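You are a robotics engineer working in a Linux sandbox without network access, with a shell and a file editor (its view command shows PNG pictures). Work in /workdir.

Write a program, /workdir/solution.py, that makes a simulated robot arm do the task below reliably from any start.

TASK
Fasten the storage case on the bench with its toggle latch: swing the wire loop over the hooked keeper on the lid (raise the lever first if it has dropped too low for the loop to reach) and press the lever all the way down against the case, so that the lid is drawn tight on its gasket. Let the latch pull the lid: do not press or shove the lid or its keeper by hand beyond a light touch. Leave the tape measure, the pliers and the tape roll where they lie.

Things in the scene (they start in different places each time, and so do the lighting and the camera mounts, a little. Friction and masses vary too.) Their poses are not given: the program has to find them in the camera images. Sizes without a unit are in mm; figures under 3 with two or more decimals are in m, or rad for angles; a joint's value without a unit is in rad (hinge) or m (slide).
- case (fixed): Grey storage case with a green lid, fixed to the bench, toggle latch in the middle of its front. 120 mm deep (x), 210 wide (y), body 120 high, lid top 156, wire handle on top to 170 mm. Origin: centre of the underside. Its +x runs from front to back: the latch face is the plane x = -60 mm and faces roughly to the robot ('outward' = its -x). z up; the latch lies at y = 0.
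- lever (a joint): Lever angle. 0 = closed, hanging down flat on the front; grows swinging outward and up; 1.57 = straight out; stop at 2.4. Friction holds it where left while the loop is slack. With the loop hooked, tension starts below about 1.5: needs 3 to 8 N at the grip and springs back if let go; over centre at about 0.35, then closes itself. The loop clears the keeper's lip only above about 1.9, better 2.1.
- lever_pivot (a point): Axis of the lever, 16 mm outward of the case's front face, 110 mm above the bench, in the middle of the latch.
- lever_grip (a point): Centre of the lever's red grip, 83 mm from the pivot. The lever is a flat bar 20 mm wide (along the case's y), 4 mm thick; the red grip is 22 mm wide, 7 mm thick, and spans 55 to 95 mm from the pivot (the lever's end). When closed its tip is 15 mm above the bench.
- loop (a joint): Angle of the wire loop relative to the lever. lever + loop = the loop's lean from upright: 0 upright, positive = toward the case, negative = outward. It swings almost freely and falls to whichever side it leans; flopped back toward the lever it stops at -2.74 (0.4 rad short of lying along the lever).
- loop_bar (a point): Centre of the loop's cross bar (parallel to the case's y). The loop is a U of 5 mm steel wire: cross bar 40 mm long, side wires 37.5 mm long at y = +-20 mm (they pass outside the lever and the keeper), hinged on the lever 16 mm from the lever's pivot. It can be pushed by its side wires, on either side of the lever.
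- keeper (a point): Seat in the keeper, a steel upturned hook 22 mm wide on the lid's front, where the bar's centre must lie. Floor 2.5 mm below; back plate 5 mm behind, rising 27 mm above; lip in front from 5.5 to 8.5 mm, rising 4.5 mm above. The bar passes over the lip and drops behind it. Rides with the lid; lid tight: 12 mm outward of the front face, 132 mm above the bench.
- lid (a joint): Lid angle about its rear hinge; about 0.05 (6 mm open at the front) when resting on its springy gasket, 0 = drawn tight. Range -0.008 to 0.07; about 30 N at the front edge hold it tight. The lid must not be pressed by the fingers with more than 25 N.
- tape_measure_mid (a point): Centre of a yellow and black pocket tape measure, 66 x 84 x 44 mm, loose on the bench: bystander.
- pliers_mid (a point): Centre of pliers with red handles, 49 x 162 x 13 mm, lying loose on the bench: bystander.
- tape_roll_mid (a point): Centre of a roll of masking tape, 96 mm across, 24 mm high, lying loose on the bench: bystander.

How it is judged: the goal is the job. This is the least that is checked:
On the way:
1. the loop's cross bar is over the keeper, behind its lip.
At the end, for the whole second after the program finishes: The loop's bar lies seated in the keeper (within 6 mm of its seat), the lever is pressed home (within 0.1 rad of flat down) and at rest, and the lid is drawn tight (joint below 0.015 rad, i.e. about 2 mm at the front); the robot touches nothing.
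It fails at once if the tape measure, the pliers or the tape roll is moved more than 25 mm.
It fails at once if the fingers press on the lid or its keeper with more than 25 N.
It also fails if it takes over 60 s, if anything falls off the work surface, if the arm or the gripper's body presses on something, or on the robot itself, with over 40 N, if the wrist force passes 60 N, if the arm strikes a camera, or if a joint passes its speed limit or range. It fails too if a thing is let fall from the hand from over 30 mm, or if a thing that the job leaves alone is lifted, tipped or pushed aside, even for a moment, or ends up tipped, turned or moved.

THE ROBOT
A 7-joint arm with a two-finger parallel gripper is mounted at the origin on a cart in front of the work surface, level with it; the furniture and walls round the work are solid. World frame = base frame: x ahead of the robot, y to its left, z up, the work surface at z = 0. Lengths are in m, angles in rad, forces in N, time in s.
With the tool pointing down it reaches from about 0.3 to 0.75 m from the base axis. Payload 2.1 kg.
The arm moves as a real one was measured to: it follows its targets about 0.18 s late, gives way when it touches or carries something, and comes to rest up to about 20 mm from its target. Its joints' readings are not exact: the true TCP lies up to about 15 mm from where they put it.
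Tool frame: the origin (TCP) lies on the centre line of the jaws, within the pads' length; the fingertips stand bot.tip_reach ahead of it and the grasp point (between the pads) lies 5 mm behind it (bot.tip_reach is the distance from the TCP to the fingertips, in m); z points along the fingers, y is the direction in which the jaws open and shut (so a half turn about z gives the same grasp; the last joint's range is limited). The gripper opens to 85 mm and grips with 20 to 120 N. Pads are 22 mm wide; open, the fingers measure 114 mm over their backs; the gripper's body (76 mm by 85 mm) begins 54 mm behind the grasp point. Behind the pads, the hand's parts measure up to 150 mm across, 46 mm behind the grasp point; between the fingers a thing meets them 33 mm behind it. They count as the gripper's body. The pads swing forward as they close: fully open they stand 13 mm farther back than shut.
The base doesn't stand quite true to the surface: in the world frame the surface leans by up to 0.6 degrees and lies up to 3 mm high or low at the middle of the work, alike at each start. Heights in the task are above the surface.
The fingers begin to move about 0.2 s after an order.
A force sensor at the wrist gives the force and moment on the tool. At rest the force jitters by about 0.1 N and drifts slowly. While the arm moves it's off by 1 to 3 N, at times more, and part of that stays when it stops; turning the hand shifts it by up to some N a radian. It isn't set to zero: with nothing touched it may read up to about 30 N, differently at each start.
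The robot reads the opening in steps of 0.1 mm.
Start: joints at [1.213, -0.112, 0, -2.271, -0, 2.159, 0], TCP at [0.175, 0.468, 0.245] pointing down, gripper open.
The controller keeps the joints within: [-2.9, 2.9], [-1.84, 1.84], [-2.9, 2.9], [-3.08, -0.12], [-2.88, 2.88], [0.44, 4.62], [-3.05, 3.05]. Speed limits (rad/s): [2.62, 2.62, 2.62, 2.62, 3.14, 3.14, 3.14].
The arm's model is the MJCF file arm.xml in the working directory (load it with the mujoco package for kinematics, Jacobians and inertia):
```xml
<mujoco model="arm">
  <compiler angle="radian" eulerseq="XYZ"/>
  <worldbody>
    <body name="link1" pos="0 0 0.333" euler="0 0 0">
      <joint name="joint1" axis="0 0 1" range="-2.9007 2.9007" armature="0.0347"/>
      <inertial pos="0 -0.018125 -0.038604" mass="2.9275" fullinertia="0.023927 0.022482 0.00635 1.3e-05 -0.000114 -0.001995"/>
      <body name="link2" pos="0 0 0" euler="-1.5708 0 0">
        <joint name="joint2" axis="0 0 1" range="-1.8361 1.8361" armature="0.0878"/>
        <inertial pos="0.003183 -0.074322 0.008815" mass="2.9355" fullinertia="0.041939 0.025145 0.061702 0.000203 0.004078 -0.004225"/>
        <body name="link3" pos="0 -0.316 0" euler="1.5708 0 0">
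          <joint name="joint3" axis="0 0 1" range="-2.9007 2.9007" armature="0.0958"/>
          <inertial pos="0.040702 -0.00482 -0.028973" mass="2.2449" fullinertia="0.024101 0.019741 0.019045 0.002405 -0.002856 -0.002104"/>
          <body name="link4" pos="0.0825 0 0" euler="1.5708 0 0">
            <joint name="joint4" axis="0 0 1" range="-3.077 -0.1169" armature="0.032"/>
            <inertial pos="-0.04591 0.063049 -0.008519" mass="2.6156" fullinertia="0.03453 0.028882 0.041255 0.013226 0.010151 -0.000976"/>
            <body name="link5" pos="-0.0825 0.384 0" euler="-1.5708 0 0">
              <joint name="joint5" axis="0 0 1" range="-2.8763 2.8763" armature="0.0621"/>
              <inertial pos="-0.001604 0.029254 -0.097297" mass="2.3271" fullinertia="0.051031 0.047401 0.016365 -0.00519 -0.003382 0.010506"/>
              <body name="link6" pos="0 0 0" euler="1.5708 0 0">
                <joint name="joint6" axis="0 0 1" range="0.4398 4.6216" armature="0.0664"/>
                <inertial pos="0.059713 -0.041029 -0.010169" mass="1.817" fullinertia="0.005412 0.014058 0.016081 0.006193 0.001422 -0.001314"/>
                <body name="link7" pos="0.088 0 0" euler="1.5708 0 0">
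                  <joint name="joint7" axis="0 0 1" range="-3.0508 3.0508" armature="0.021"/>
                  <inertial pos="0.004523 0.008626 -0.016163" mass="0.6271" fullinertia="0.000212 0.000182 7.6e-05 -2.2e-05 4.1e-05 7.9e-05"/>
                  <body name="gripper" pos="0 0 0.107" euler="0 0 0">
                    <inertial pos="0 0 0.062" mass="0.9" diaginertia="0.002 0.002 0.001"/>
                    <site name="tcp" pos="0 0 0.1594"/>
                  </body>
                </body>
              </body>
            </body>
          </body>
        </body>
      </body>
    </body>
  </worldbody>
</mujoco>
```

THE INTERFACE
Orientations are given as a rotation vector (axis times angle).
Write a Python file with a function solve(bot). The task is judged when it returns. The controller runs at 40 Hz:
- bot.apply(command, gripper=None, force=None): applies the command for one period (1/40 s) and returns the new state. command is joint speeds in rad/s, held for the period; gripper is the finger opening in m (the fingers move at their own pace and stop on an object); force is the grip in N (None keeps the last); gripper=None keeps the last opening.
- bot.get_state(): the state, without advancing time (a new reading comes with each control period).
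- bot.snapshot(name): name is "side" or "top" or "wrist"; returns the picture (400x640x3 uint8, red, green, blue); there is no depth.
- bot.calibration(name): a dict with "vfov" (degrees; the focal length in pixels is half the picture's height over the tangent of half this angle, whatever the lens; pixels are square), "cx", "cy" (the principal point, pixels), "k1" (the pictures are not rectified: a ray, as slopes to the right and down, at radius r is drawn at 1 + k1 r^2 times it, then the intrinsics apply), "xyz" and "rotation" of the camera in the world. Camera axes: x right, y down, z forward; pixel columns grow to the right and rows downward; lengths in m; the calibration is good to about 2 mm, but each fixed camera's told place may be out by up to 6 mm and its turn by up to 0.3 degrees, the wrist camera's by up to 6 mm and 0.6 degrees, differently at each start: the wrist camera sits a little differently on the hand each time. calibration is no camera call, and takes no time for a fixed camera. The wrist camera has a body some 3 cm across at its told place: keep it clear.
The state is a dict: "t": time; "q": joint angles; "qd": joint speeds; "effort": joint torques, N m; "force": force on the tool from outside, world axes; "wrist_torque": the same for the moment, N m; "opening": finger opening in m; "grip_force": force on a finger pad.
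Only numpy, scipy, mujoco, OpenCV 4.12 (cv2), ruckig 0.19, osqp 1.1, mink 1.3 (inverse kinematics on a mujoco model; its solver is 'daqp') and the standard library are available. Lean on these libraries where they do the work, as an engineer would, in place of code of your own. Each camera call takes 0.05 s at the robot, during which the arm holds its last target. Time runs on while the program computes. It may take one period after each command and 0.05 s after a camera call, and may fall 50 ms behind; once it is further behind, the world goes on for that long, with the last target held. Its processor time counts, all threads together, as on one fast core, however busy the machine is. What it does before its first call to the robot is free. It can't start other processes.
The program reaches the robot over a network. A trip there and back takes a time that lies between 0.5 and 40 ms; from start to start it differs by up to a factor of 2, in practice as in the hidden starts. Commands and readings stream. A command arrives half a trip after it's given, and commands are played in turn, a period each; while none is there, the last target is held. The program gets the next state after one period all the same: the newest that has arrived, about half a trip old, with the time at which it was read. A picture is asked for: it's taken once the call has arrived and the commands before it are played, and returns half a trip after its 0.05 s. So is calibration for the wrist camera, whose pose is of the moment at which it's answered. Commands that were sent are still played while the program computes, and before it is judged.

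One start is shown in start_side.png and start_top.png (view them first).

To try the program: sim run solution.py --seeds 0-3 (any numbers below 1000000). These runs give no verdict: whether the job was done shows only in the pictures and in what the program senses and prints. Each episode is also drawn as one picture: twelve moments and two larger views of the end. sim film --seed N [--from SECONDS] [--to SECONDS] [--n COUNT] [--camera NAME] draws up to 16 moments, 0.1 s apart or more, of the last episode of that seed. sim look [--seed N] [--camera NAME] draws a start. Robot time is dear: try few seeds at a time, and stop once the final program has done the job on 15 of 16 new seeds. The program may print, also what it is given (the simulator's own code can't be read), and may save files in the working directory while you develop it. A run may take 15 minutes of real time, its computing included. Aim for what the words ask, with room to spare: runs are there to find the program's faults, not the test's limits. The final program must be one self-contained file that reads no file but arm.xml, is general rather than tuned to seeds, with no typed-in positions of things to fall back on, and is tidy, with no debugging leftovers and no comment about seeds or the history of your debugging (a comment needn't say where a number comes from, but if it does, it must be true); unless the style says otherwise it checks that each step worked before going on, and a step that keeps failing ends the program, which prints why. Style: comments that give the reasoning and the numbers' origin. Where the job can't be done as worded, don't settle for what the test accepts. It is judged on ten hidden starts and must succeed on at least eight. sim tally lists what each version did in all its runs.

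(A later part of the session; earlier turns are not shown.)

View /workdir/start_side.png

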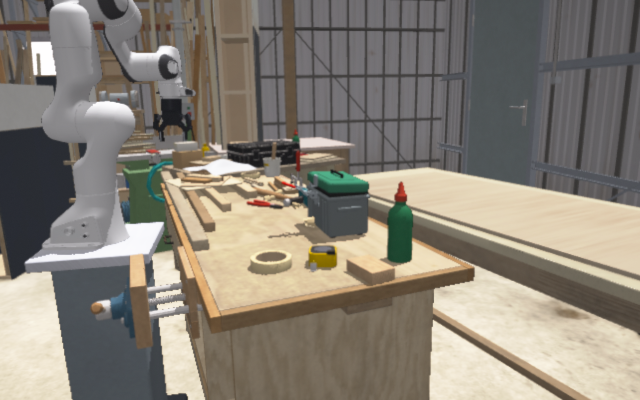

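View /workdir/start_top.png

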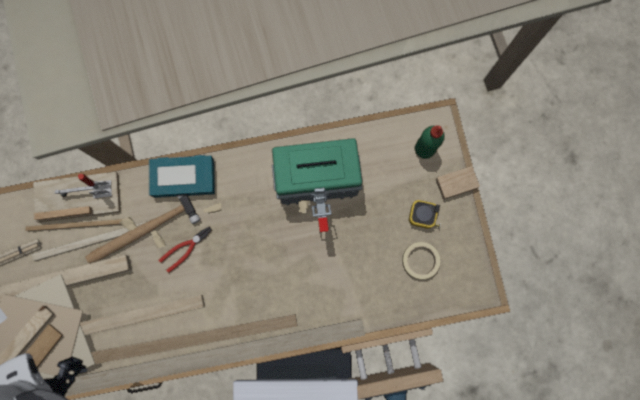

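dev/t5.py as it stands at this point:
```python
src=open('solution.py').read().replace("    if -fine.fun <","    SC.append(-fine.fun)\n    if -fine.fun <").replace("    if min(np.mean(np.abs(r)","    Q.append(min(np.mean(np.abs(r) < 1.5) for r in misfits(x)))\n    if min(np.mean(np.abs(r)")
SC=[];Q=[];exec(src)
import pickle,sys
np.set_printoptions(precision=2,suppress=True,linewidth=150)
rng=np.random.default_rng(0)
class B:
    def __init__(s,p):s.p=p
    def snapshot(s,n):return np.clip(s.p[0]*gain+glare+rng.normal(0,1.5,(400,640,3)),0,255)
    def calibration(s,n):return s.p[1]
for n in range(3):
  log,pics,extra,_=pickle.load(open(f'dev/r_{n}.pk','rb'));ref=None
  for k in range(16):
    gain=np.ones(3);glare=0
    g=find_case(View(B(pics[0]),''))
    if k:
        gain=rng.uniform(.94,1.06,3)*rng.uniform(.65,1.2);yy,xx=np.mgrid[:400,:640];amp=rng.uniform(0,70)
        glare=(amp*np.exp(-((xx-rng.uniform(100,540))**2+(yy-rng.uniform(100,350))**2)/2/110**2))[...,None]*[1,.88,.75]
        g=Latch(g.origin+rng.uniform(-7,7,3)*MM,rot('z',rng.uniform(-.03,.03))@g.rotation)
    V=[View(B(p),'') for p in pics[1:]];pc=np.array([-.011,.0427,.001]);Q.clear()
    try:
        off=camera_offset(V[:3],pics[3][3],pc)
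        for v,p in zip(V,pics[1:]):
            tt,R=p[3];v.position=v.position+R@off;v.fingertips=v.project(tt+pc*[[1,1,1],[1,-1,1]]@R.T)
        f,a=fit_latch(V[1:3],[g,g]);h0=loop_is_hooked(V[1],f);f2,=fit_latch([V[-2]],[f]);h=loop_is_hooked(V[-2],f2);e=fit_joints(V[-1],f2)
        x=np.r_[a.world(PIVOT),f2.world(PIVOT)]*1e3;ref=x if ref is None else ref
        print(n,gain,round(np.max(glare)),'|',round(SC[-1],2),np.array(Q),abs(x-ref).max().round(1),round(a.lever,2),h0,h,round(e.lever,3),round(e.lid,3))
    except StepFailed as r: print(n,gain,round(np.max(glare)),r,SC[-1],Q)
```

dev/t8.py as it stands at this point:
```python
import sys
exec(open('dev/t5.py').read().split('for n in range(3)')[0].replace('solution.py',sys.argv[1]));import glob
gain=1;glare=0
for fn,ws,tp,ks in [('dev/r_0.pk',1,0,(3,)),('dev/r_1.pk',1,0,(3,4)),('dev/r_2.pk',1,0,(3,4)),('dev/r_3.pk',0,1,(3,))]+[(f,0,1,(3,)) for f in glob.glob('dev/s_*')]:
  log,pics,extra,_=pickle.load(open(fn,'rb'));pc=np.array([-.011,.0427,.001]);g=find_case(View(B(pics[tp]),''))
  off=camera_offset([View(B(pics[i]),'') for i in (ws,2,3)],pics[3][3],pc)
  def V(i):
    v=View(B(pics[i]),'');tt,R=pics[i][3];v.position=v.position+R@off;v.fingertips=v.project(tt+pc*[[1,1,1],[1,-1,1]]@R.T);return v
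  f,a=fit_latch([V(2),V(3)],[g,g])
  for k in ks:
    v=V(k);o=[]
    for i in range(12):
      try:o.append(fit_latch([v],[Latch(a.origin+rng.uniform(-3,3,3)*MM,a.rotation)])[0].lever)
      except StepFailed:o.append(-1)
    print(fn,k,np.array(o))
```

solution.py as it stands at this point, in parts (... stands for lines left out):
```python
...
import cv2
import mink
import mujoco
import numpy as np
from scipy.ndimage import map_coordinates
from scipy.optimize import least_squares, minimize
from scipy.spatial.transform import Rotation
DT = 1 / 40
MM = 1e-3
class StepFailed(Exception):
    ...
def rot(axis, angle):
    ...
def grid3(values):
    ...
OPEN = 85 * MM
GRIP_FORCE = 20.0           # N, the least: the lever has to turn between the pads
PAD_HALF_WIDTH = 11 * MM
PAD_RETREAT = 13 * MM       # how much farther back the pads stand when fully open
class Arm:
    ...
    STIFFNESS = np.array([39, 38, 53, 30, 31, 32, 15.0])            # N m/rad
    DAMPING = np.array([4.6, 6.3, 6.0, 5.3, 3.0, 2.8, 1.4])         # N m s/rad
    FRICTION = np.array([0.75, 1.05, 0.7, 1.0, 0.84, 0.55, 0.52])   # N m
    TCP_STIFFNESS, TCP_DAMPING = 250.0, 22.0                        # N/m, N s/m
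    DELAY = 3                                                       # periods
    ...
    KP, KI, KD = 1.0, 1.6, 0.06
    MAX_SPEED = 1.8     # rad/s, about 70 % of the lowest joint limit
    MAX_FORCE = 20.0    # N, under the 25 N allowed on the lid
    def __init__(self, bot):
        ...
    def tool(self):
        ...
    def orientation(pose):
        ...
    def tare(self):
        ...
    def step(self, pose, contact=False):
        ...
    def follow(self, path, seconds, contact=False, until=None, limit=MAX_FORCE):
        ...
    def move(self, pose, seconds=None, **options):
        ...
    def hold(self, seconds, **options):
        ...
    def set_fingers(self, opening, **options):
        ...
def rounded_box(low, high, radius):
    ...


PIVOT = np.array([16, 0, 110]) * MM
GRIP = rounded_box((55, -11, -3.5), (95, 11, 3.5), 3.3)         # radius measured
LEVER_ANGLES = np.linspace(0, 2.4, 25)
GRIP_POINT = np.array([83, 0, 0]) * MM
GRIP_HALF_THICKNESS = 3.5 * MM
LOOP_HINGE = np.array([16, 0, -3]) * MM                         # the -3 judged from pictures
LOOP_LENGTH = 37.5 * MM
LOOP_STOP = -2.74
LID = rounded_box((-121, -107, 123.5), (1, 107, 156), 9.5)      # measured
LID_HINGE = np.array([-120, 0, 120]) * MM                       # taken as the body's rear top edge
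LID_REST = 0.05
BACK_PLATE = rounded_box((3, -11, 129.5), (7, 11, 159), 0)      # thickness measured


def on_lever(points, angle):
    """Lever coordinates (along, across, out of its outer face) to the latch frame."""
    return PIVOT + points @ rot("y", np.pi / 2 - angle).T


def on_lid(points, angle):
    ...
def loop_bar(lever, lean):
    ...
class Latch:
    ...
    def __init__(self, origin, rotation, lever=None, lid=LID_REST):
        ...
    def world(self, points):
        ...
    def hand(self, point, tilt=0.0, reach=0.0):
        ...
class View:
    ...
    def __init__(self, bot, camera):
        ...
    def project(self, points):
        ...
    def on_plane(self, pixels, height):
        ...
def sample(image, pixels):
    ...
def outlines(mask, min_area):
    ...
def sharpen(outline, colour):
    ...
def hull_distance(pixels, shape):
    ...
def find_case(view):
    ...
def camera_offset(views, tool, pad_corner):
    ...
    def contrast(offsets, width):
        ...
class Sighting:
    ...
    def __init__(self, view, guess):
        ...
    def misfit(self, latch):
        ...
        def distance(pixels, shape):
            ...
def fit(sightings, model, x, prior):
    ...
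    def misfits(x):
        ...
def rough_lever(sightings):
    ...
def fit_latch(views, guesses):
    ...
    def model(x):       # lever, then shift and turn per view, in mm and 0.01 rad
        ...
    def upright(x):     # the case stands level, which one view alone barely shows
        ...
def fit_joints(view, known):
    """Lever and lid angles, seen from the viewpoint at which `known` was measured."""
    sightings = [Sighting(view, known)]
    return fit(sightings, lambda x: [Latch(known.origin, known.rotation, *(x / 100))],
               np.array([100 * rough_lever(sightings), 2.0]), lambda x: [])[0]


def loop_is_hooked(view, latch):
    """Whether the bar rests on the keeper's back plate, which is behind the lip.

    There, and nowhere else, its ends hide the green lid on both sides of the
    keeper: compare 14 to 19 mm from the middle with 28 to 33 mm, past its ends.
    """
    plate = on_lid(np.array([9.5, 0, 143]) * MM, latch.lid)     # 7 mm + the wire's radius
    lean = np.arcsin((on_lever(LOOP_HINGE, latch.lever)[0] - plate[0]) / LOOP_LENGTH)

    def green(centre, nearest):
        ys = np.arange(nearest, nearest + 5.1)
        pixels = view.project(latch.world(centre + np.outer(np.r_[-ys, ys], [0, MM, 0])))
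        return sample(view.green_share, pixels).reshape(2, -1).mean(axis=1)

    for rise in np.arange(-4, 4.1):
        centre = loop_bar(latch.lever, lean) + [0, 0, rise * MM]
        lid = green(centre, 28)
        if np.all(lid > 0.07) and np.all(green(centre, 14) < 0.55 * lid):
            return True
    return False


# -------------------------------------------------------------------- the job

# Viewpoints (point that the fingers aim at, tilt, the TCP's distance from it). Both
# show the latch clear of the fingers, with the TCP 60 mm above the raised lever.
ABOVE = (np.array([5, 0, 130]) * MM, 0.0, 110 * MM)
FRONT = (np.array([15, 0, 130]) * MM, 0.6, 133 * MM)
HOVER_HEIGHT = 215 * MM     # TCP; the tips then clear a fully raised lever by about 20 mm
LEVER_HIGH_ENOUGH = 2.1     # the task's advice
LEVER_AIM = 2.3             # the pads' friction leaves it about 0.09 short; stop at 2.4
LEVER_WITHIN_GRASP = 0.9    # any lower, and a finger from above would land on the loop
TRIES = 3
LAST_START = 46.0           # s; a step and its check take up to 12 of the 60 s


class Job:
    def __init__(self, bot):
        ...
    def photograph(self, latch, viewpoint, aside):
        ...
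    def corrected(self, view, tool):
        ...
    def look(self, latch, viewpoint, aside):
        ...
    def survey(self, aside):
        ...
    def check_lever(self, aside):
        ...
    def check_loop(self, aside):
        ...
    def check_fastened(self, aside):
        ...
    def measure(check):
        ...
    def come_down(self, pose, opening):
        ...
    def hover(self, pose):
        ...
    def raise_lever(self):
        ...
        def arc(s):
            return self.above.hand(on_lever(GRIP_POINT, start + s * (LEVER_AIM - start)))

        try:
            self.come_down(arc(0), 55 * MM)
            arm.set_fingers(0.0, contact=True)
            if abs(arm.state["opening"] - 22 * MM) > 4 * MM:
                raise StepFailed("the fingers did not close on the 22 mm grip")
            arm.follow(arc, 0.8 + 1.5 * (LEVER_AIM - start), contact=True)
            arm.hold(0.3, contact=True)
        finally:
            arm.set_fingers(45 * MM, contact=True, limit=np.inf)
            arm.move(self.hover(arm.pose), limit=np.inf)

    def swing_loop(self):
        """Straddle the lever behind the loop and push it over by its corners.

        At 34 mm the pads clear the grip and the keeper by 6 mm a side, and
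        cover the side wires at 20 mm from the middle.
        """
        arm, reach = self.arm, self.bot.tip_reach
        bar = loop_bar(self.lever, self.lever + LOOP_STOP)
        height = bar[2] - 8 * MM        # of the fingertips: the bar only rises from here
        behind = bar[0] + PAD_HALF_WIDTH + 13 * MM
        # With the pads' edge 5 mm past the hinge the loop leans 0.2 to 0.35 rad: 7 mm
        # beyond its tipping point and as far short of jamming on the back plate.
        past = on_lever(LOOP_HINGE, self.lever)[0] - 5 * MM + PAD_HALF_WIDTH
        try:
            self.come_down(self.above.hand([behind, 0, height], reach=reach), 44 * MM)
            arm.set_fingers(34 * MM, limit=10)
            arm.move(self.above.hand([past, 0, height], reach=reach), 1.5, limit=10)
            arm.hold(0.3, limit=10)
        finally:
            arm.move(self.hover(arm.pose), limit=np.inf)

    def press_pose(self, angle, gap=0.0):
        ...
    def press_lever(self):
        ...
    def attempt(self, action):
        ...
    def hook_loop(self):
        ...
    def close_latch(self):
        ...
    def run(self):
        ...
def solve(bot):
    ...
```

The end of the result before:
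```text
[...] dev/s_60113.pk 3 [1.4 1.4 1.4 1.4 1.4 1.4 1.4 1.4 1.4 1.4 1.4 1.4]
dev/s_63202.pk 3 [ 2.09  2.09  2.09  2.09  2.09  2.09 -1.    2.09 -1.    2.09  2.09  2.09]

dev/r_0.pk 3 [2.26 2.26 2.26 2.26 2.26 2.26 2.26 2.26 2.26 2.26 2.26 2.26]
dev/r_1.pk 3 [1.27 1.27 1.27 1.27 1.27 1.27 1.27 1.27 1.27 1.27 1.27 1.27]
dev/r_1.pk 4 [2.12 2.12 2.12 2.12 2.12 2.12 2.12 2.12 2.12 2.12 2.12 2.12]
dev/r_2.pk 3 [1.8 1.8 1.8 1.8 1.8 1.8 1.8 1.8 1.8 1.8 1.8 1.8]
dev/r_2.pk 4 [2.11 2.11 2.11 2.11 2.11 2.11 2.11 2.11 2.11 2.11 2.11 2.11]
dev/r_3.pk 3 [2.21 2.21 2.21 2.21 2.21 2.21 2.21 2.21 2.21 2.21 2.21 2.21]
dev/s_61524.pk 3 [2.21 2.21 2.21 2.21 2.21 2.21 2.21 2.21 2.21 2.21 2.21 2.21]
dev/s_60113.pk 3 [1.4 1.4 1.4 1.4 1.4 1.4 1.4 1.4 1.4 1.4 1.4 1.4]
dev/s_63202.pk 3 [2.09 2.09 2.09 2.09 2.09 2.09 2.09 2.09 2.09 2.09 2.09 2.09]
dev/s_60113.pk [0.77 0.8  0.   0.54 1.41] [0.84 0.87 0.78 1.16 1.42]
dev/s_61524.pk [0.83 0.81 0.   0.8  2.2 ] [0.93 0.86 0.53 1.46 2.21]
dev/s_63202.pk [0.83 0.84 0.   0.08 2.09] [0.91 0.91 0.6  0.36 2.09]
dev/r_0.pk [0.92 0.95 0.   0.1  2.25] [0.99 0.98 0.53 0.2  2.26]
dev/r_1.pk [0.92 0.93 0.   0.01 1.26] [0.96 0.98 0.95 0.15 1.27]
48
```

```bash
cd /workdir; md5sum solution.py; sim run solution.py --seeds 300-303 | grep -v drawn
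```

```text
4e31e895c767ce9f36e86a75225a5c38  solution.py
seed 300: ran (32.16 s, 0.28 s of it while the program computed)
  peaks (forces smoothed over 0.04 s; joint_speed as a share of its limit): {'wrist_N': 7.0, 'joint_speed': 0.47}
  printed:
    lever found at 2.08 rad
    lever raised to 2.21 rad
    loop is over the keeper
    lever at -0.03 rad, lid at -0.002 rad
    the case is fastened
seed 301: ran (25.21 s, 0.23 s of it while the program computed)
  peaks (forces smoothed over 0.04 s; joint_speed as a share of its limit): {'wrist_N': 9.4, 'joint_speed': 0.47}
  printed:
    lever found at 2.10 rad
    loop is over the keeper
    lever at 0.03 rad, lid at 0.049 rad
seed 302: ran (33.16 s, 0.23 s of it while the program computed)
  peaks (forces smoothed over 0.04 s; joint_speed as a share of its limit): {'wrist_N': 8.65, 'joint_speed': 0.48}
  printed:
    lever found at 1.43 rad
    lever raised to 2.22 rad
    loop is over the keeper
    lever at 0.03 rad, lid at -0.002 rad
    the case is fastened
seed 303: ran (25.04 s, 0.25 s of it while the program computed)
  peaks (forces smoothed over 0.04 s; joint_speed as a share of its limit): {'wrist_N': 7.51, 'joint_speed': 0.46}
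  printed:
    lever found at 2.15 rad
    loop is over the keeper
    lever at 0.03 rad, lid at -0.001 rad
    the case is fastened
4 run
```

```bash
cd /workdir; sim film --seed 301 --from 9 --to 20 --n 12 --camera wrist; cp pics/part_*_301.png a.png; cp pics/film_*_301.png b.png
```

View /workdir/a.png

View /workdir/b.png

```text
picture: /workdir/pics/part_4_301.png
```

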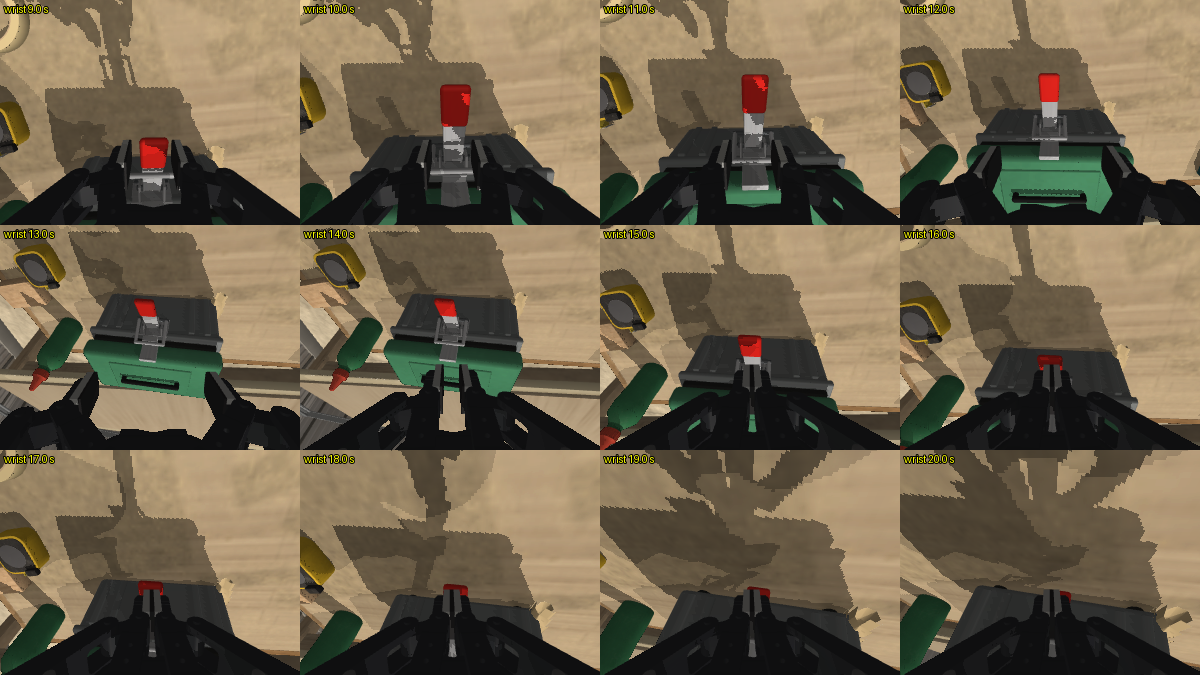

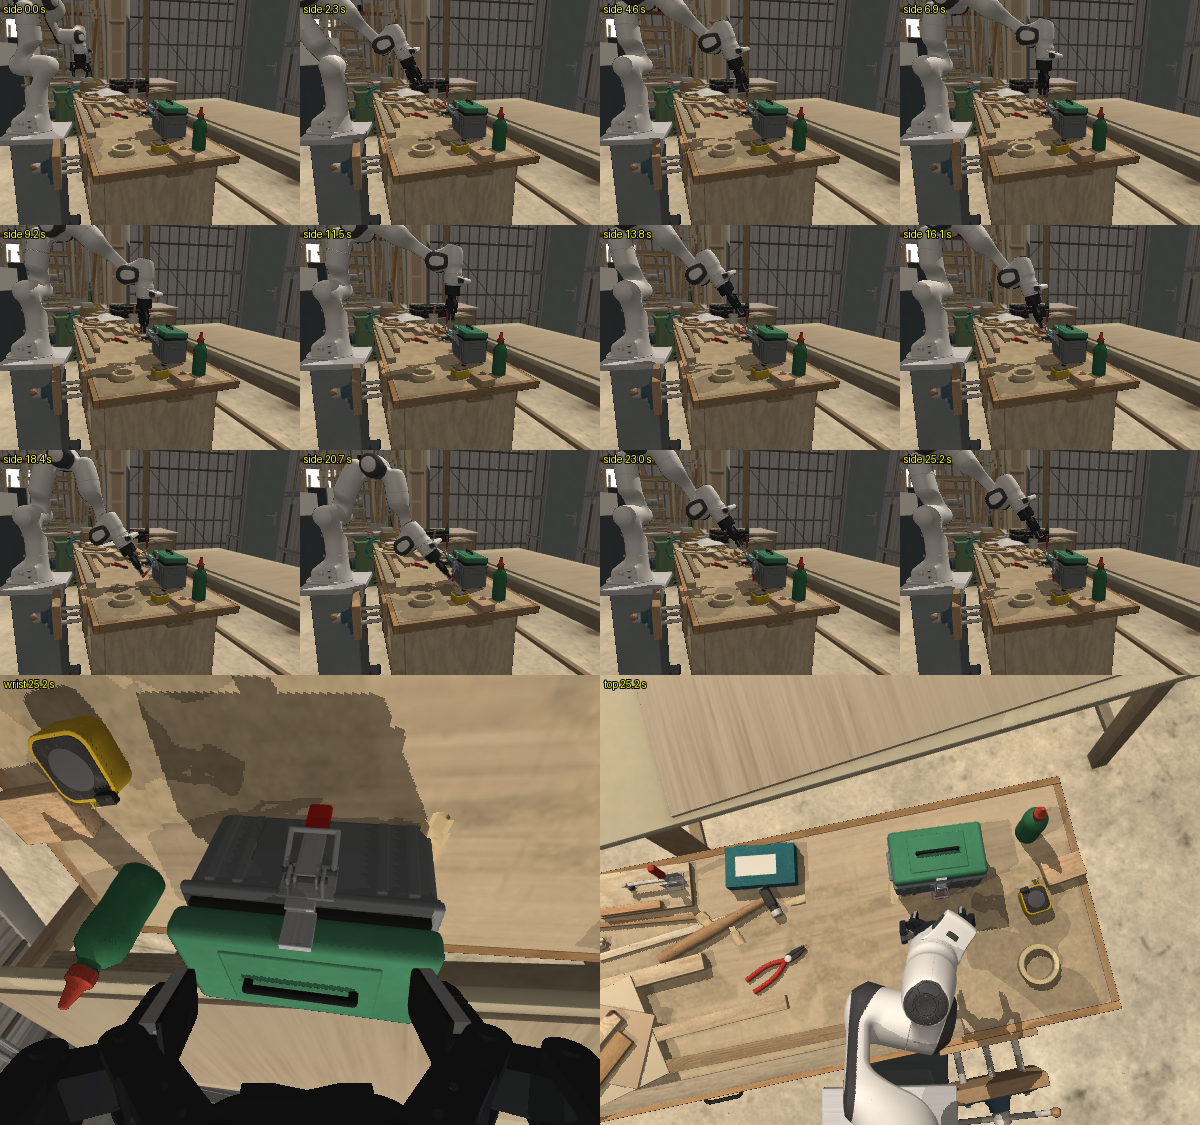

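```bash
cd /workdir; sim film --seed 301 --from 11.8 --to 13.3 --n 2 --camera wrist; sim film --seed 303 --from 11.8 --to 13.2 --n 2 --camera wrist;  sim film --seed 301 --from 16 --to 18.2 --n 12 --camera top; ls -t pics | head -3; python - <<'E'
import cv2,glob,numpy as np,os
F=sorted(glob.glob('pics/part_*'),key=os.path.getmtime)[-3:]
T=[]
for f in F[:2]:
    a=cv2.imread(f);h,w=a.shape[:2];w//=2;print(a.shape)
    T.append(np.hstack([cv2.resize(a[int(h*.3):int(h*.75),k*w+int(w*.35):k*w+int(w*.65)],None,fx=4.5,fy=4.5,interpolation=2) for k in (0,1)]))
cv2.imwrite('a.png',np.vstack(T));cv2.imwrite('b.png',cv2.imread(F[2]))
E
```

View /workdir/a.png

```text
picture: /workdir/pics/part_5_301.png
picture: /workdir/pics/part_6_303.png
picture: /workdir/pics/part_7_301.png
part_7_301.png
part_6_303.png
part_5_301.png
(450, 1200, 3)
(450, 1200, 3)
```

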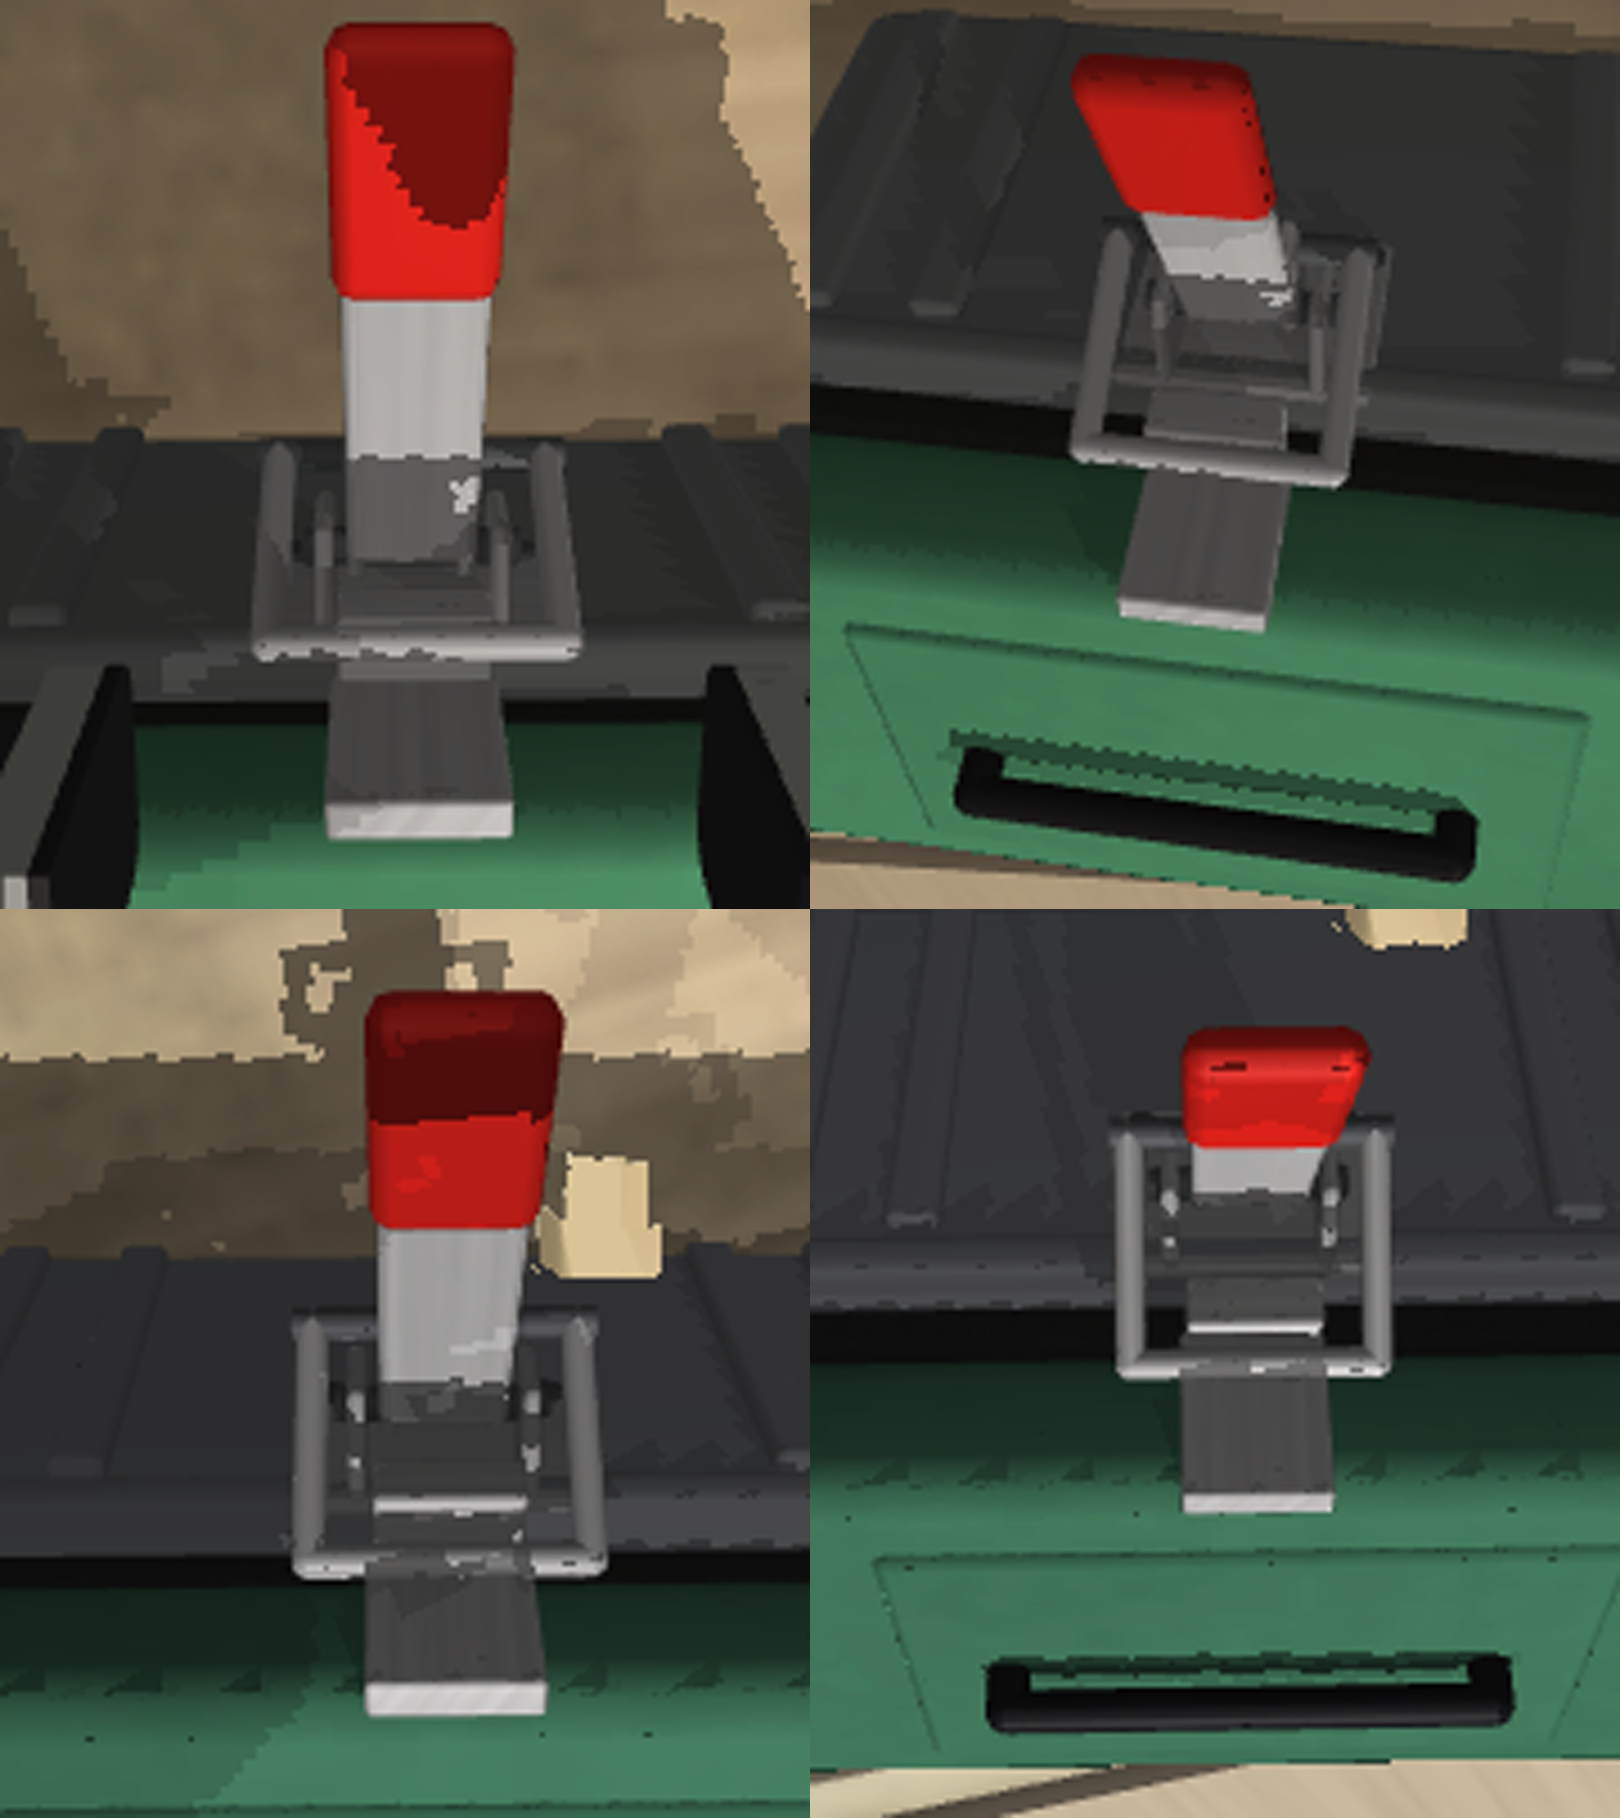

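```bash
cd /workdir; python - <<'E'
r=open('dev/rec.py').read().replace("j.run()","j.survey(0.);j.swing_loop();j.check_lever(0.);j.check_loop(0.)").replace("dev/r_","dev/h_").replace("'r_'","'h_'")
open('dev/hk.py','w').write(r)
E
sim run dev/hk.py --seeds 301; sim run dev/hk.py --seeds 303
cat > dev/t9.py <<'E'
exec(open('dev/t5.py').read().split('for n in range(3)')[0]);import glob
gain=1;glare=0
def load(fn,ws=0,tp=1):
  log,pics,extra,_=pickle.load(open(fn,'rb'));pc=np.array([-.011,.0427,.001]);g=find_case(View(B(pics[tp]),''))
  off=camera_offset([View(B(pics[i]),'') for i in (ws,2,3)],pics[3][3],pc)
  def V(i):
    v=View(B(pics[i]),'');tt,R=pics[i][3];v.position=v.position+R@off;v.fingertips=v.project(tt+pc*[[1,1,1],[1,-1,1]]@R.T);return v
  return V,fit_latch([V(2),V(3)],[g,g]),log
def crop(v,L,phi):
    c=v.project(L.world(np.array([.025,0,.13]))).astype(int);o=c-[45,45];im=cv2.resize((255*(v.image[o[1]:o[1]+90,o[0]:o[0]+90,::-1]/255)**.6).astype('u1'),None,fx=5,fy=5,interpolation=2)
    tr=lambda p:np.round((v.project(L.world(np.array(p)))-o+.5)*5-.5).astype('i4')
    H=on_lever(LOOP_HINGE,L.lever);Bb=loop_bar(L.lever,phi);w=np.array([0,.02,0]);cv2.polylines(im,[tr([H+w,Bb+w,Bb-w,H-w])],0,(255,0,255))
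    lip=on_lid(np.array([.019,0,.1365]),.05);cv2.polylines(im,[tr([lip+w*.55,lip-w*.55])],0,(0,255,255));cv2.polylines(im,[tr([PIVOT+w*.8,PIVOT-w*.8])],0,(255,255,0))
    return im
if __name__=='__main__':
 T=[]
 for n in (0,1):
  V,(f,a),log=load(f'dev/h_{n}.pk');f2,a2=fit_latch([V(5),V(4)],[f,a]);print(a.lever,a2.lever)
  ph=np.arcsin((on_lever(LOOP_HINGE,a2.lever)[0]-.0085)/.0375)
  T.append(np.hstack([crop(V(2),f,f.lever-2.74),crop(V(3),a,f.lever-2.74),crop(V(5),f2,ph),crop(V(4),a2,ph)]))
 V,(f,a),log=load('dev/r_1.pk',1,0);a2,=fit_latch([V(4)],[a]);f2,=fit_latch([V(5)],[f]);e=fit_joints(V(6),f2)
 T.append(np.hstack([crop(V(2),f,f.lever-2.74),crop(V(3),a,f.lever-2.74),crop(V(5),f2,.64),crop(V(6),e,0.03)]))
 cv2.imwrite('a.png',np.vstack(T))
E
python dev/t9.py; sed 's/dev\/r_/dev\/h_/; s/a.png/b.png/' dev/show.py > dev/showh.py; python dev/showh.py 0 swing_loop | tail -26
```

View /workdir/a.png

```text
seed 301: ran (16.05 s, 0.28 s of it while the program computed)
  peaks (forces smoothed over 0.04 s; joint_speed as a share of its limit): {'wrist_N': 1.96, 'joint_speed': 0.49}
  printed:
       [survey t=5.7 maxF=3.4] [-4.4 -0.2 -1. ] [ 602.7 -143.1  120.2] [ 605.1 -137.6  121.7] 2.102
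       [swing_loop t=11.6 maxF=2.6]  [ 602.7 -143.1  120.2] [ 605.1 -137.6  121.7] 2.102
       [check_lever t=12.8 maxF=1.6]  [ 602.9 -143.4  119.5] [ 605.1 -137.6  121.7] 2.02
       [check_loop t=14.6 maxF=2.6]  [ 602.9 -143.4  119.5] [ 604.6 -137.8  121.8] 2.015
    saved 0
seed 301 drawn, picture: /workdir/pics/film_26_301.png
1 run
seed 303: ran (15.79 s, 0.33 s of it while the program computed)
  peaks (forces smoothed over 0.04 s; joint_speed as a share of its limit): {'wrist_N': 1.13, 'joint_speed': 0.47}
  printed:
       [survey t=5.5 maxF=5.1] [0.5 4.1 0.1] [590.8 -67.8 119.6] [592.6 -61.7 120.6] 2.154
       [swing_loop t=11.3 maxF=2.0]  [590.8 -67.8 119.6] [592.6 -61.7 120.6] 2.154
       [check_lever t=12.5 maxF=1.3]  [591.1 -68.  119.4] [592.6 -61.7 120.6] 2.157
       [check_loop t=14.3 maxF=1.7]  [591.1 -68.  119.4] [592.6 -62.1 120.8] 2.147
    saved 1
seed 303 drawn, picture: /workdir/pics/film_27_303.png
1 run
2.102493618646194 2.0171186136152732
2.154041384793027 2.1535879946313954
7.58 swing [ 78.1   0.7 176.5] [ 78.7  -0.1 181.2] [-0.4 -0.1 -0.1] 44.0
7.73 swing [ 78.    0.4 163.7] [ 78.5  -0.2 167.9] [-0.1  0.4 -0.1] 44.0
7.88 swing [ 78.    0.2 155.4] [ 78.2  -0.4 157.6] [-1.   0.2 -0.4] 44.0
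8.03 swing [ 78.    0.1 152.5] [ 78.   -0.4 152.6] [-0.4  0.  -0.3] 44.0
8.18 swing [ 78.    0.1 152.4] [ 78.   -0.4 152.2] [-0.2 -0.1 -0.2] 44.0
8.33 swing [ 78.    0.1 152.4] [ 78.   -0.3 152.2] [-0.2 -0.   0.1] 44.0
8.48 swing [ 78.    0.1 152.4] [ 78.   -0.3 152.2] [-0.1 -0.2  0.1] 44.0
8.63 swing [ 78.    0.1 152.4] [ 78.   -0.2 152.2] [-0.3 -0.2  0.1] 42.6
8.78 swing [ 78.    0.1 152.4] [ 78.   -0.2 152.2] [-0.2 -0.1  0. ] 34.1
9.00 swing [ 77.7   0.1 152.4] [ 78.   -0.2 152.2] [-0.1 -0.3  0.1] 34.1
9.15 swing [ 76.1   0.1 152.4] [ 78.   -0.2 152. ] [ 0.  -0.4  0.3] 34.1
9.30 swing [ 72.2   0.1 152.4] [ 75.5   0.8 151.5] [ 0.3 -0.4  0.4] 34.1
9.45 swing [ 66.3   0.1 152.4] [ 69.8   1.3 151.3] [-0.4  0.  -0.2] 34.1
9.60 swing [ 59.1   0.1 152.4] [ 63.2   0.5 151.9] [ 0.3 -0.1  0.1] 34.1
9.75 swing [ 51.6   0.1 152.4] [ 54.9   0.7 152.4] [-0.6 -0.1  0. ] 34.1
9.90 swing [ 45.1   0.1 152.4] [ 47.7   0.6 151.6] [-0.7 -0.1 -0.3] 34.1
10.05 swing [ 40.5   0.1 152.4] [ 41.7   0.7 151.7] [-0.8  0.4 -0.3] 34.1
10.20 swing [ 38.2   0.1 152.4] [ 38.4   0.8 152.4] [-0.3 -0.1 -0.2] 34.1
10.35 swing [ 37.6   0.1 152.4] [ 37.3   1.1 152.4] [-0.2 -0.2  0. ] 34.1
10.50 swing [ 37.6   0.1 152.4] [ 37.3   1.1 152.4] [ 0.1 -0.1  0. ] 34.1
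10.65 swing [ 37.6   0.1 152.4] [ 37.3   1.1 152.4] [-0.1 -0.2  0.1] 34.1
10.87 swing [ 37.6   0.1 154. ] [ 37.3   0.9 152.4] [ 0.1 -0.1 -0. ] 34.1
11.02 swing [ 37.7   0.4 164.7] [ 36.1   1.5 157.8] [ 0.  -0.6 -1.6] 34.1
11.17 swing [ 37.9   0.8 183.9] [ 36.2   1.8 176.3] [-0.7  0.4  0.1] 34.1
11.32 swing [ 38.    1.2 203.1] [ 37.7   1.7 197.9] [-0.8 -0.7 -0.3] 34.1
11.47 swing [ 38.1   1.5 213.9] [ 38.5   1.8 211.2] [-0.5 -0.8  1. ] 34.1
```

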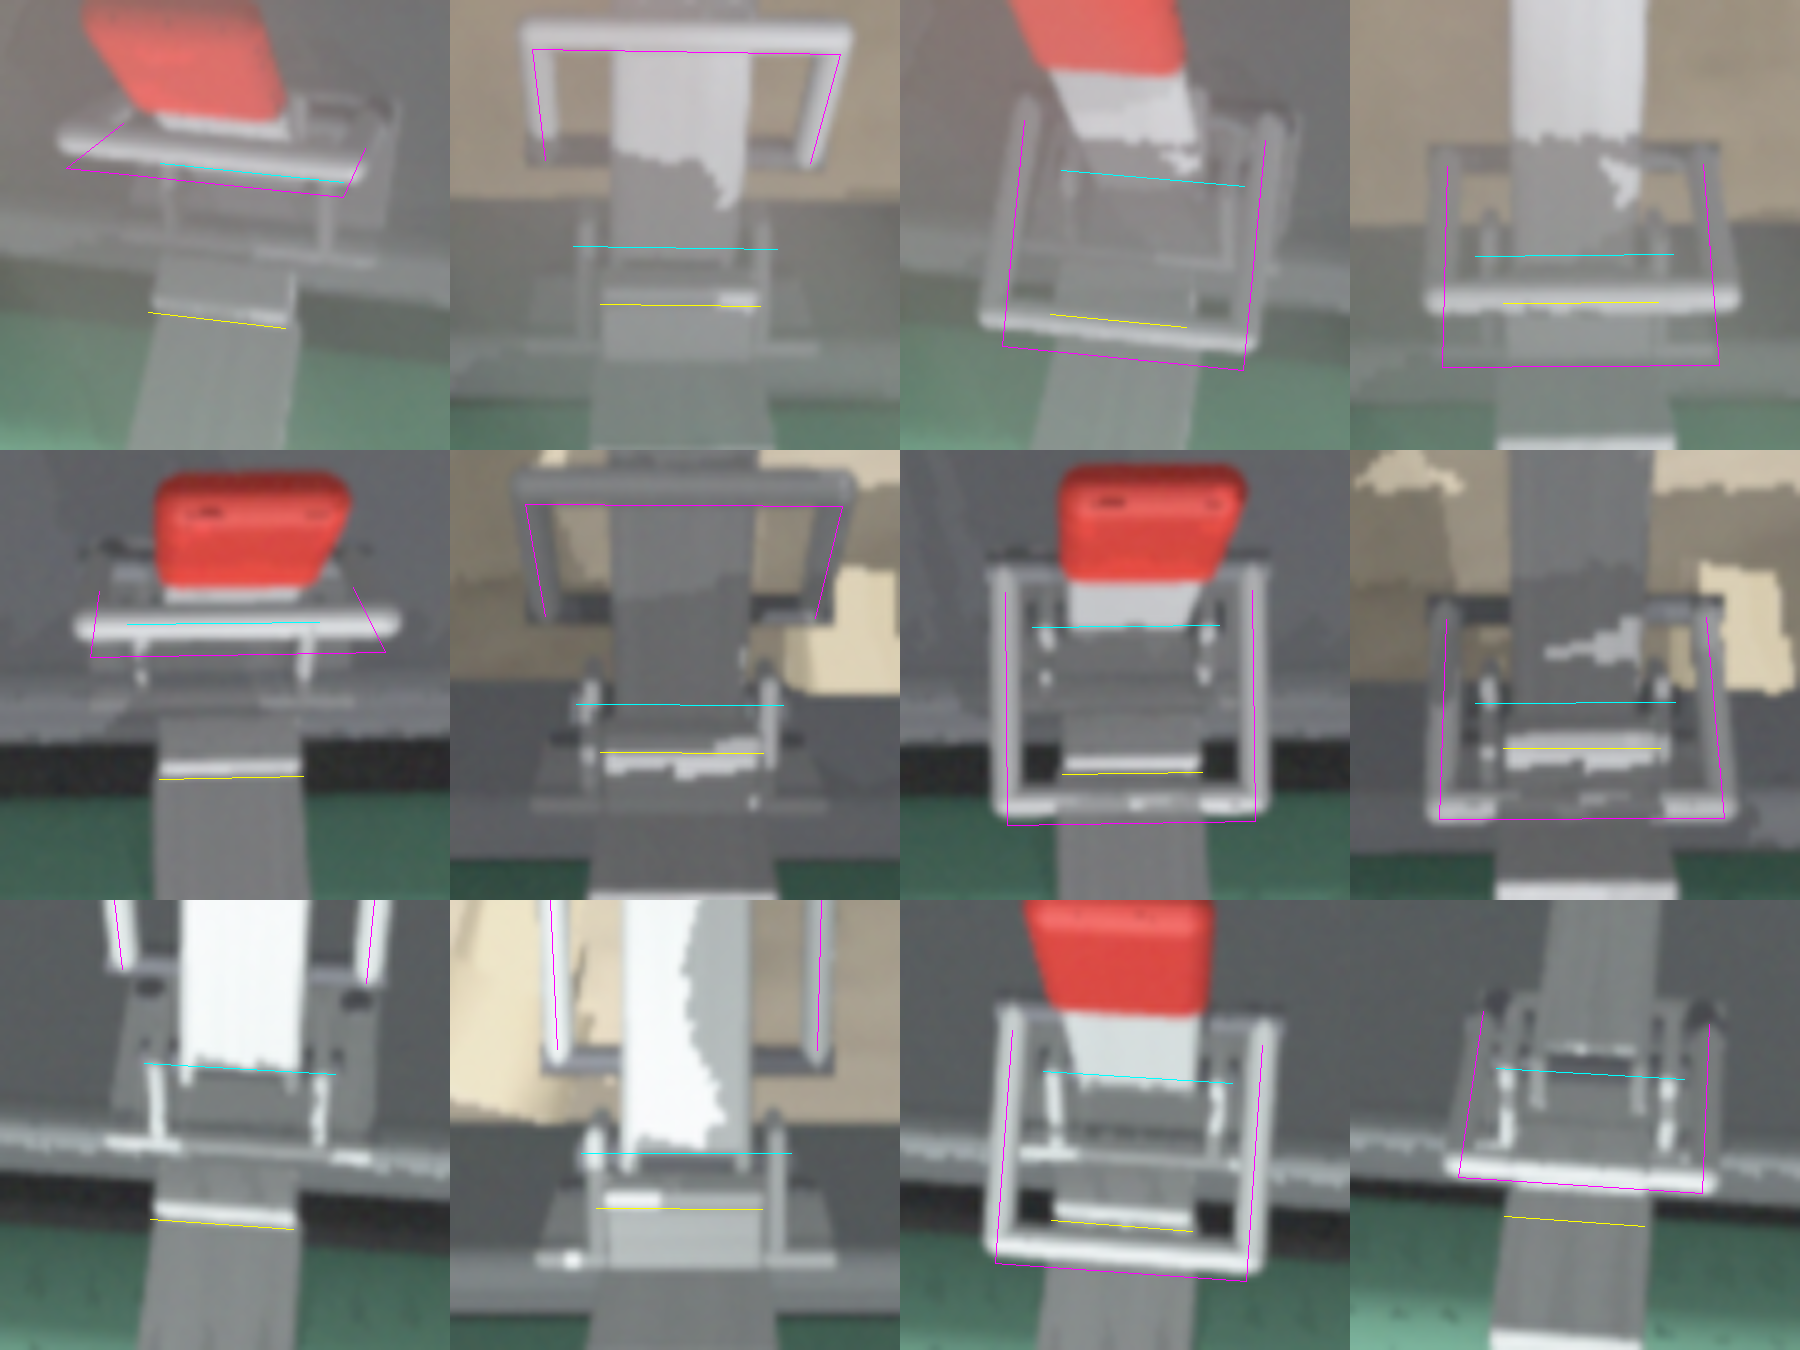

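```bash
cd /workdir; python - <<'E'
import pickle,numpy as np
np.set_printoptions(precision=1,suppress=True,linewidth=170)
for n in (0,1):
  log,pics,extra,L=pickle.load(open(f'dev/h_{n}.pk','rb'));o,R=L[0]
  print([(round(((l['tool'][0]-o)@R*1e3)[0]),(l['F']@R).round(1)[[0,2]].tolist()) for l in log if l['ph']=='swing_loop' and 45<((l['tool'][0]-o)@R*1e3)[0]<75 and l['opening']<.036])
E
python - <<'E'
s=open('solution.py').read()
def rep(a,b):
    global s
    assert s.count(a)==1,a
    s=s.replace(a,b)
rep("[16, 0, -3]) * MM                         # the -3 judged","[16, 0, -6]) * MM                         # the -6 judged")
rep('''LEVER_HIGH_ENOUGH = 2.1     # the task's advice
LEVER_AIM = 2.3             # the pads' friction leaves it about 0.09 short; stop at 2.4
''','''# By the geometry above the swinging bar grazes the keeper's lip with the lever at
# 2.0 rad, and clears it by 2 mm at 2.12, 3.5 mm at 2.2 and 5 mm at 2.3.
LEVER_CLEARS = 2.12
LEVER_HIGH_ENOUGH = 2.2
LEVER_AIM = 2.38            # the pads' friction leaves the lever about 0.09 short of this
''')
rep('''def loop_is_hooked(view, latch):
    """Whether the bar rests on the keeper's back plate, which is behind the lip.

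    There, and nowhere else, its ends hide the green lid on both sides of the
    keeper: compare 14 to 19 mm from the middle with 28 to 33 mm, past its ends.
    """
''','''def loop_is_hooked(view, latch):
    """Whether the bar rests on the keeper's back plate, which is behind the lip.

    There its ends hide the green lid on both sides of the keeper: compare 14 to
    19 mm from the middle with 28 to 33 mm, past its ends. A bar perched on the
    lip looks the same, so the lever must also be too high for it to perch.
    """
    if latch.lever < LEVER_CLEARS:
        return False
''')
# the lever thresholds belong with the geometry they come from
blk='''# By the geometry above the swinging bar grazes the keeper's lip with the lever at
# 2.0 rad, and clears it by 2 mm at 2.12, 3.5 mm at 2.2 and 5 mm at 2.3.
LEVER_CLEARS = 2.12
LEVER_HIGH_ENOUGH = 2.2
'''
rep(blk,'')
rep("# thickness measured\n","# thickness measured\n"+blk.replace("By the geometry above","With this loop"))
a=s.index("        arm, reach = self.arm, self.bot.tip_reach");b=s.index("        finally:\n            arm.move(self.hover(arm.pose), limit=np.inf)\n\n    def press_pose")
s=s[:a]+'''        arm, flopped = self.arm, self.lever + LOOP_STOP

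        # The fingers rise with the bar along its arc. Pushing level, the rubber could
        # bind on the leaning loop and drive the lever down through it.
        def behind_bar(lean, gap=0.0):
            offset = np.array([PAD_HALF_WIDTH + WIRE_RADIUS + gap, 0, -8 * MM])
            return self.above.hand(loop_bar(self.lever, lean) + offset, reach=self.bot.tip_reach)

        # A lean of 0.25 rad is 9 mm past the tipping point, and as far short of
        # pinning the loop against the back plate; it falls the rest by itself.
        def push(s):
            return behind_bar(flopped + s * (0.25 - flopped))

        try:
            self.come_down(behind_bar(flopped, 10 * MM) - [0, 0, 3 * MM, 0, 0], 44 * MM)
            arm.set_fingers(34 * MM, limit=10)
            arm.move(push(0), 0.6, limit=10)
            arm.follow(push, 1.4, limit=10)
            arm.hold(0.3, limit=10)
'''+s[b:]
rep("LOOP_STOP = -2.74","WIRE_RADIUS = 2.5 * MM\nLOOP_STOP = -2.74")
open('solution.py','w').write(s)
E
cat > dev/t10.py <<'E'
__name__='x';exec(open('dev/t9.py').read())
lip=[on_lid(np.array([x,0,.1365]),.05) for x in (.0175,.0205)]
for th in (1.9,2,2.12,2.2,2.3):
    H=on_lever(LOOP_HINGE,th);ph=np.arcsin((H[0]-.0083)/.0375);z=loop_bar(th,.25)[2]-.008
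    print(th,35-max(np.linalg.norm(l-H) for l in lip)*1e3,'pin margin',((z-H[2])*np.tan(ph)-.0025/np.cos(ph)-(.0375*np.sin(.25)-.0025))*1e3)
def ratio(view,latch):
    plate = on_lid(np.array([9.5, 0, 143]) * MM, latch.lid);lean = np.arcsin((on_lever(LOOP_HINGE, latch.lever)[0] - plate[0]) / LOOP_LENGTH)
    def green(centre, nearest):
        ys = np.arange(nearest, nearest + 5.1);return sample(view.green_share, view.project(latch.world(centre + np.outer(np.r_[-ys, ys], [0, MM, 0])))).reshape(2, -1).mean(axis=1)
    C=[loop_bar(latch.lever, lean) + [0, 0, r * MM] for r in np.arange(-4,4.1)]
    print(round(latch.lever,2),np.array([green(c,28).min() for c in C]),np.array([(green(c,14)/green(c,28)).max() for c in C]),loop_is_hooked(view,latch))
for fn,ws,tp,k in (('r_0',1,0,4),('r_1',1,0,5),('r_2',1,0,5),('r_3',0,1,4),('h_0',0,1,5),('h_1',0,1,5)):
    V,(f,a),log=load(f'dev/{fn}.pk',ws,tp);v=V(k);ratio(v,fit_latch([v],[f])[0])
    if f.lever>2: ratio(V(2),f)
E
python dev/t10.py
```

```text
[(75, [0.0, 0.4]), (74, [-0.2, 0.1]), (73, [-0.4, -0.2]), (72, [-0.4, -0.1]), (71, [-0.4, -0.2]), (70, [-0.4, -0.2]), (69, [-0.4, -0.1]), (68, [-0.4, -0.0]), (66, [0.6, 1.3]), (66, [0.2, 0.6]), (64, [0.2, 0.6]), (63, [0.3, 0.1]), (62, [0.3, 0.3]), (60, [0.4, 0.4]), (59, [0.3, 0.1]), (58, [0.1, 0.2]), (56, [-0.3, -0.0]), (55, [-0.6, 0.0]), (54, [-0.8, -0.0]), (52, [-0.6, -0.4]), (51, [-0.6, -0.2]), (50, [-0.7, -0.3]), (49, [-0.5, -0.3]), (48, [-0.7, -0.3]), (47, [-0.6, -0.4]), (45, [-0.6, -0.3])]
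[(75, [0.2, 0.0]), (74, [0.0, 0.2]), (73, [-0.2, 0.5]), (72, [-0.1, 0.5]), (72, [-0.1, 0.3]), (71, [-0.2, 0.3]), (70, [-0.5, 0.3]), (69, [-0.6, 0.1]), (68, [-0.7, -0.0]), (67, [-0.4, 0.2]), (66, [-0.5, 0.3]), (65, [-0.4, 0.4]), (64, [-0.5, 0.4]), (62, [-0.5, 0.2]), (61, [-0.4, 0.3]), (60, [-0.2, 0.2]), (59, [-0.2, 0.0]), (58, [0.0, -0.2]), (56, [-0.1, -0.3]), (55, [-0.1, -0.2]), (54, [0.1, 0.1]), (52, [0.2, 0.2]), (51, [0.4, 0.3]), (50, [0.1, -0.0]), (49, [0.0, 0.1]), (48, [-0.2, 0.2]), (47, [-0.4, 0.3]), (46, [-0.3, 0.4])]
1.9 -2.697122141044204 pin margin 14.838060453625229
2 -1.1551828030879676 pin margin 14.779423222904434
2.12 0.7665335125495929 pin margin 14.337619501082113
2.2 2.0835490414189337 pin margin 13.833283181375569
2.3 3.7606146107190312 pin margin 12.994839466612785
2.24 [0.17 0.22 0.24 0.25 0.25 0.26 0.25 0.26 0.26] [-0.08 -0.08 -0.1  -0.1  -0.05  0.21  0.64  0.92  1.  ] True
2.25 [0.22 0.24 0.25 0.26 0.26 0.26 0.26 0.26 0.26] [1.01 1.01 0.99 1.   1.02 1.02 1.01 1.01 1.02] False
2.11 [-0.08 -0.05  0.04  0.14  0.19  0.21  0.22  0.22  0.22] [ 1.13  1.47 -1.7  -0.48 -0.39 -0.31 -0.03  0.55  0.92] False
2.11 [-0.04  0.02  0.12  0.2   0.24  0.25  0.25  0.25  0.26] [ 1.02 -1.36 -0.27 -0.16 -0.13  0.01  0.36  0.77  1.  ] False
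2.2 [-0.04  0.04  0.12  0.19  0.22  0.24  0.25  0.25  0.25] [ 3.35 -2.21 -0.83 -0.57 -0.43 -0.14  0.38  0.78  0.96] True
2.21 [0.02 0.09 0.16 0.2  0.23 0.24 0.24 0.25 0.25] [0.72 0.97 1.04 1.08 1.03 0.98 1.   1.01 1.01] False
2.01 [0.06 0.06 0.07 0.08 0.09 0.12 0.14 0.15 0.16] [ 0.01 -0.41 -0.57 -0.42  0.2   0.73  0.9   0.96  0.97] False
2.1 [0.06 0.07 0.09 0.12 0.14 0.15 0.16 0.17 0.17] [0.98 1.02 0.98 0.93 0.94 0.92 0.91 0.91 0.91] False
2.15 [-0.05  0.02  0.12  0.17  0.2   0.21  0.21  0.2   0.21] [ 2.46 -3.02 -0.89 -0.57 -0.49 -0.4   0.    0.61  0.95] True
2.15 [-0.03  0.06  0.15  0.19  0.2   0.21  0.21  0.21  0.21] [1.47 1.07 1.07 1.07 1.05 1.04 1.07 1.05 1.04] False
```

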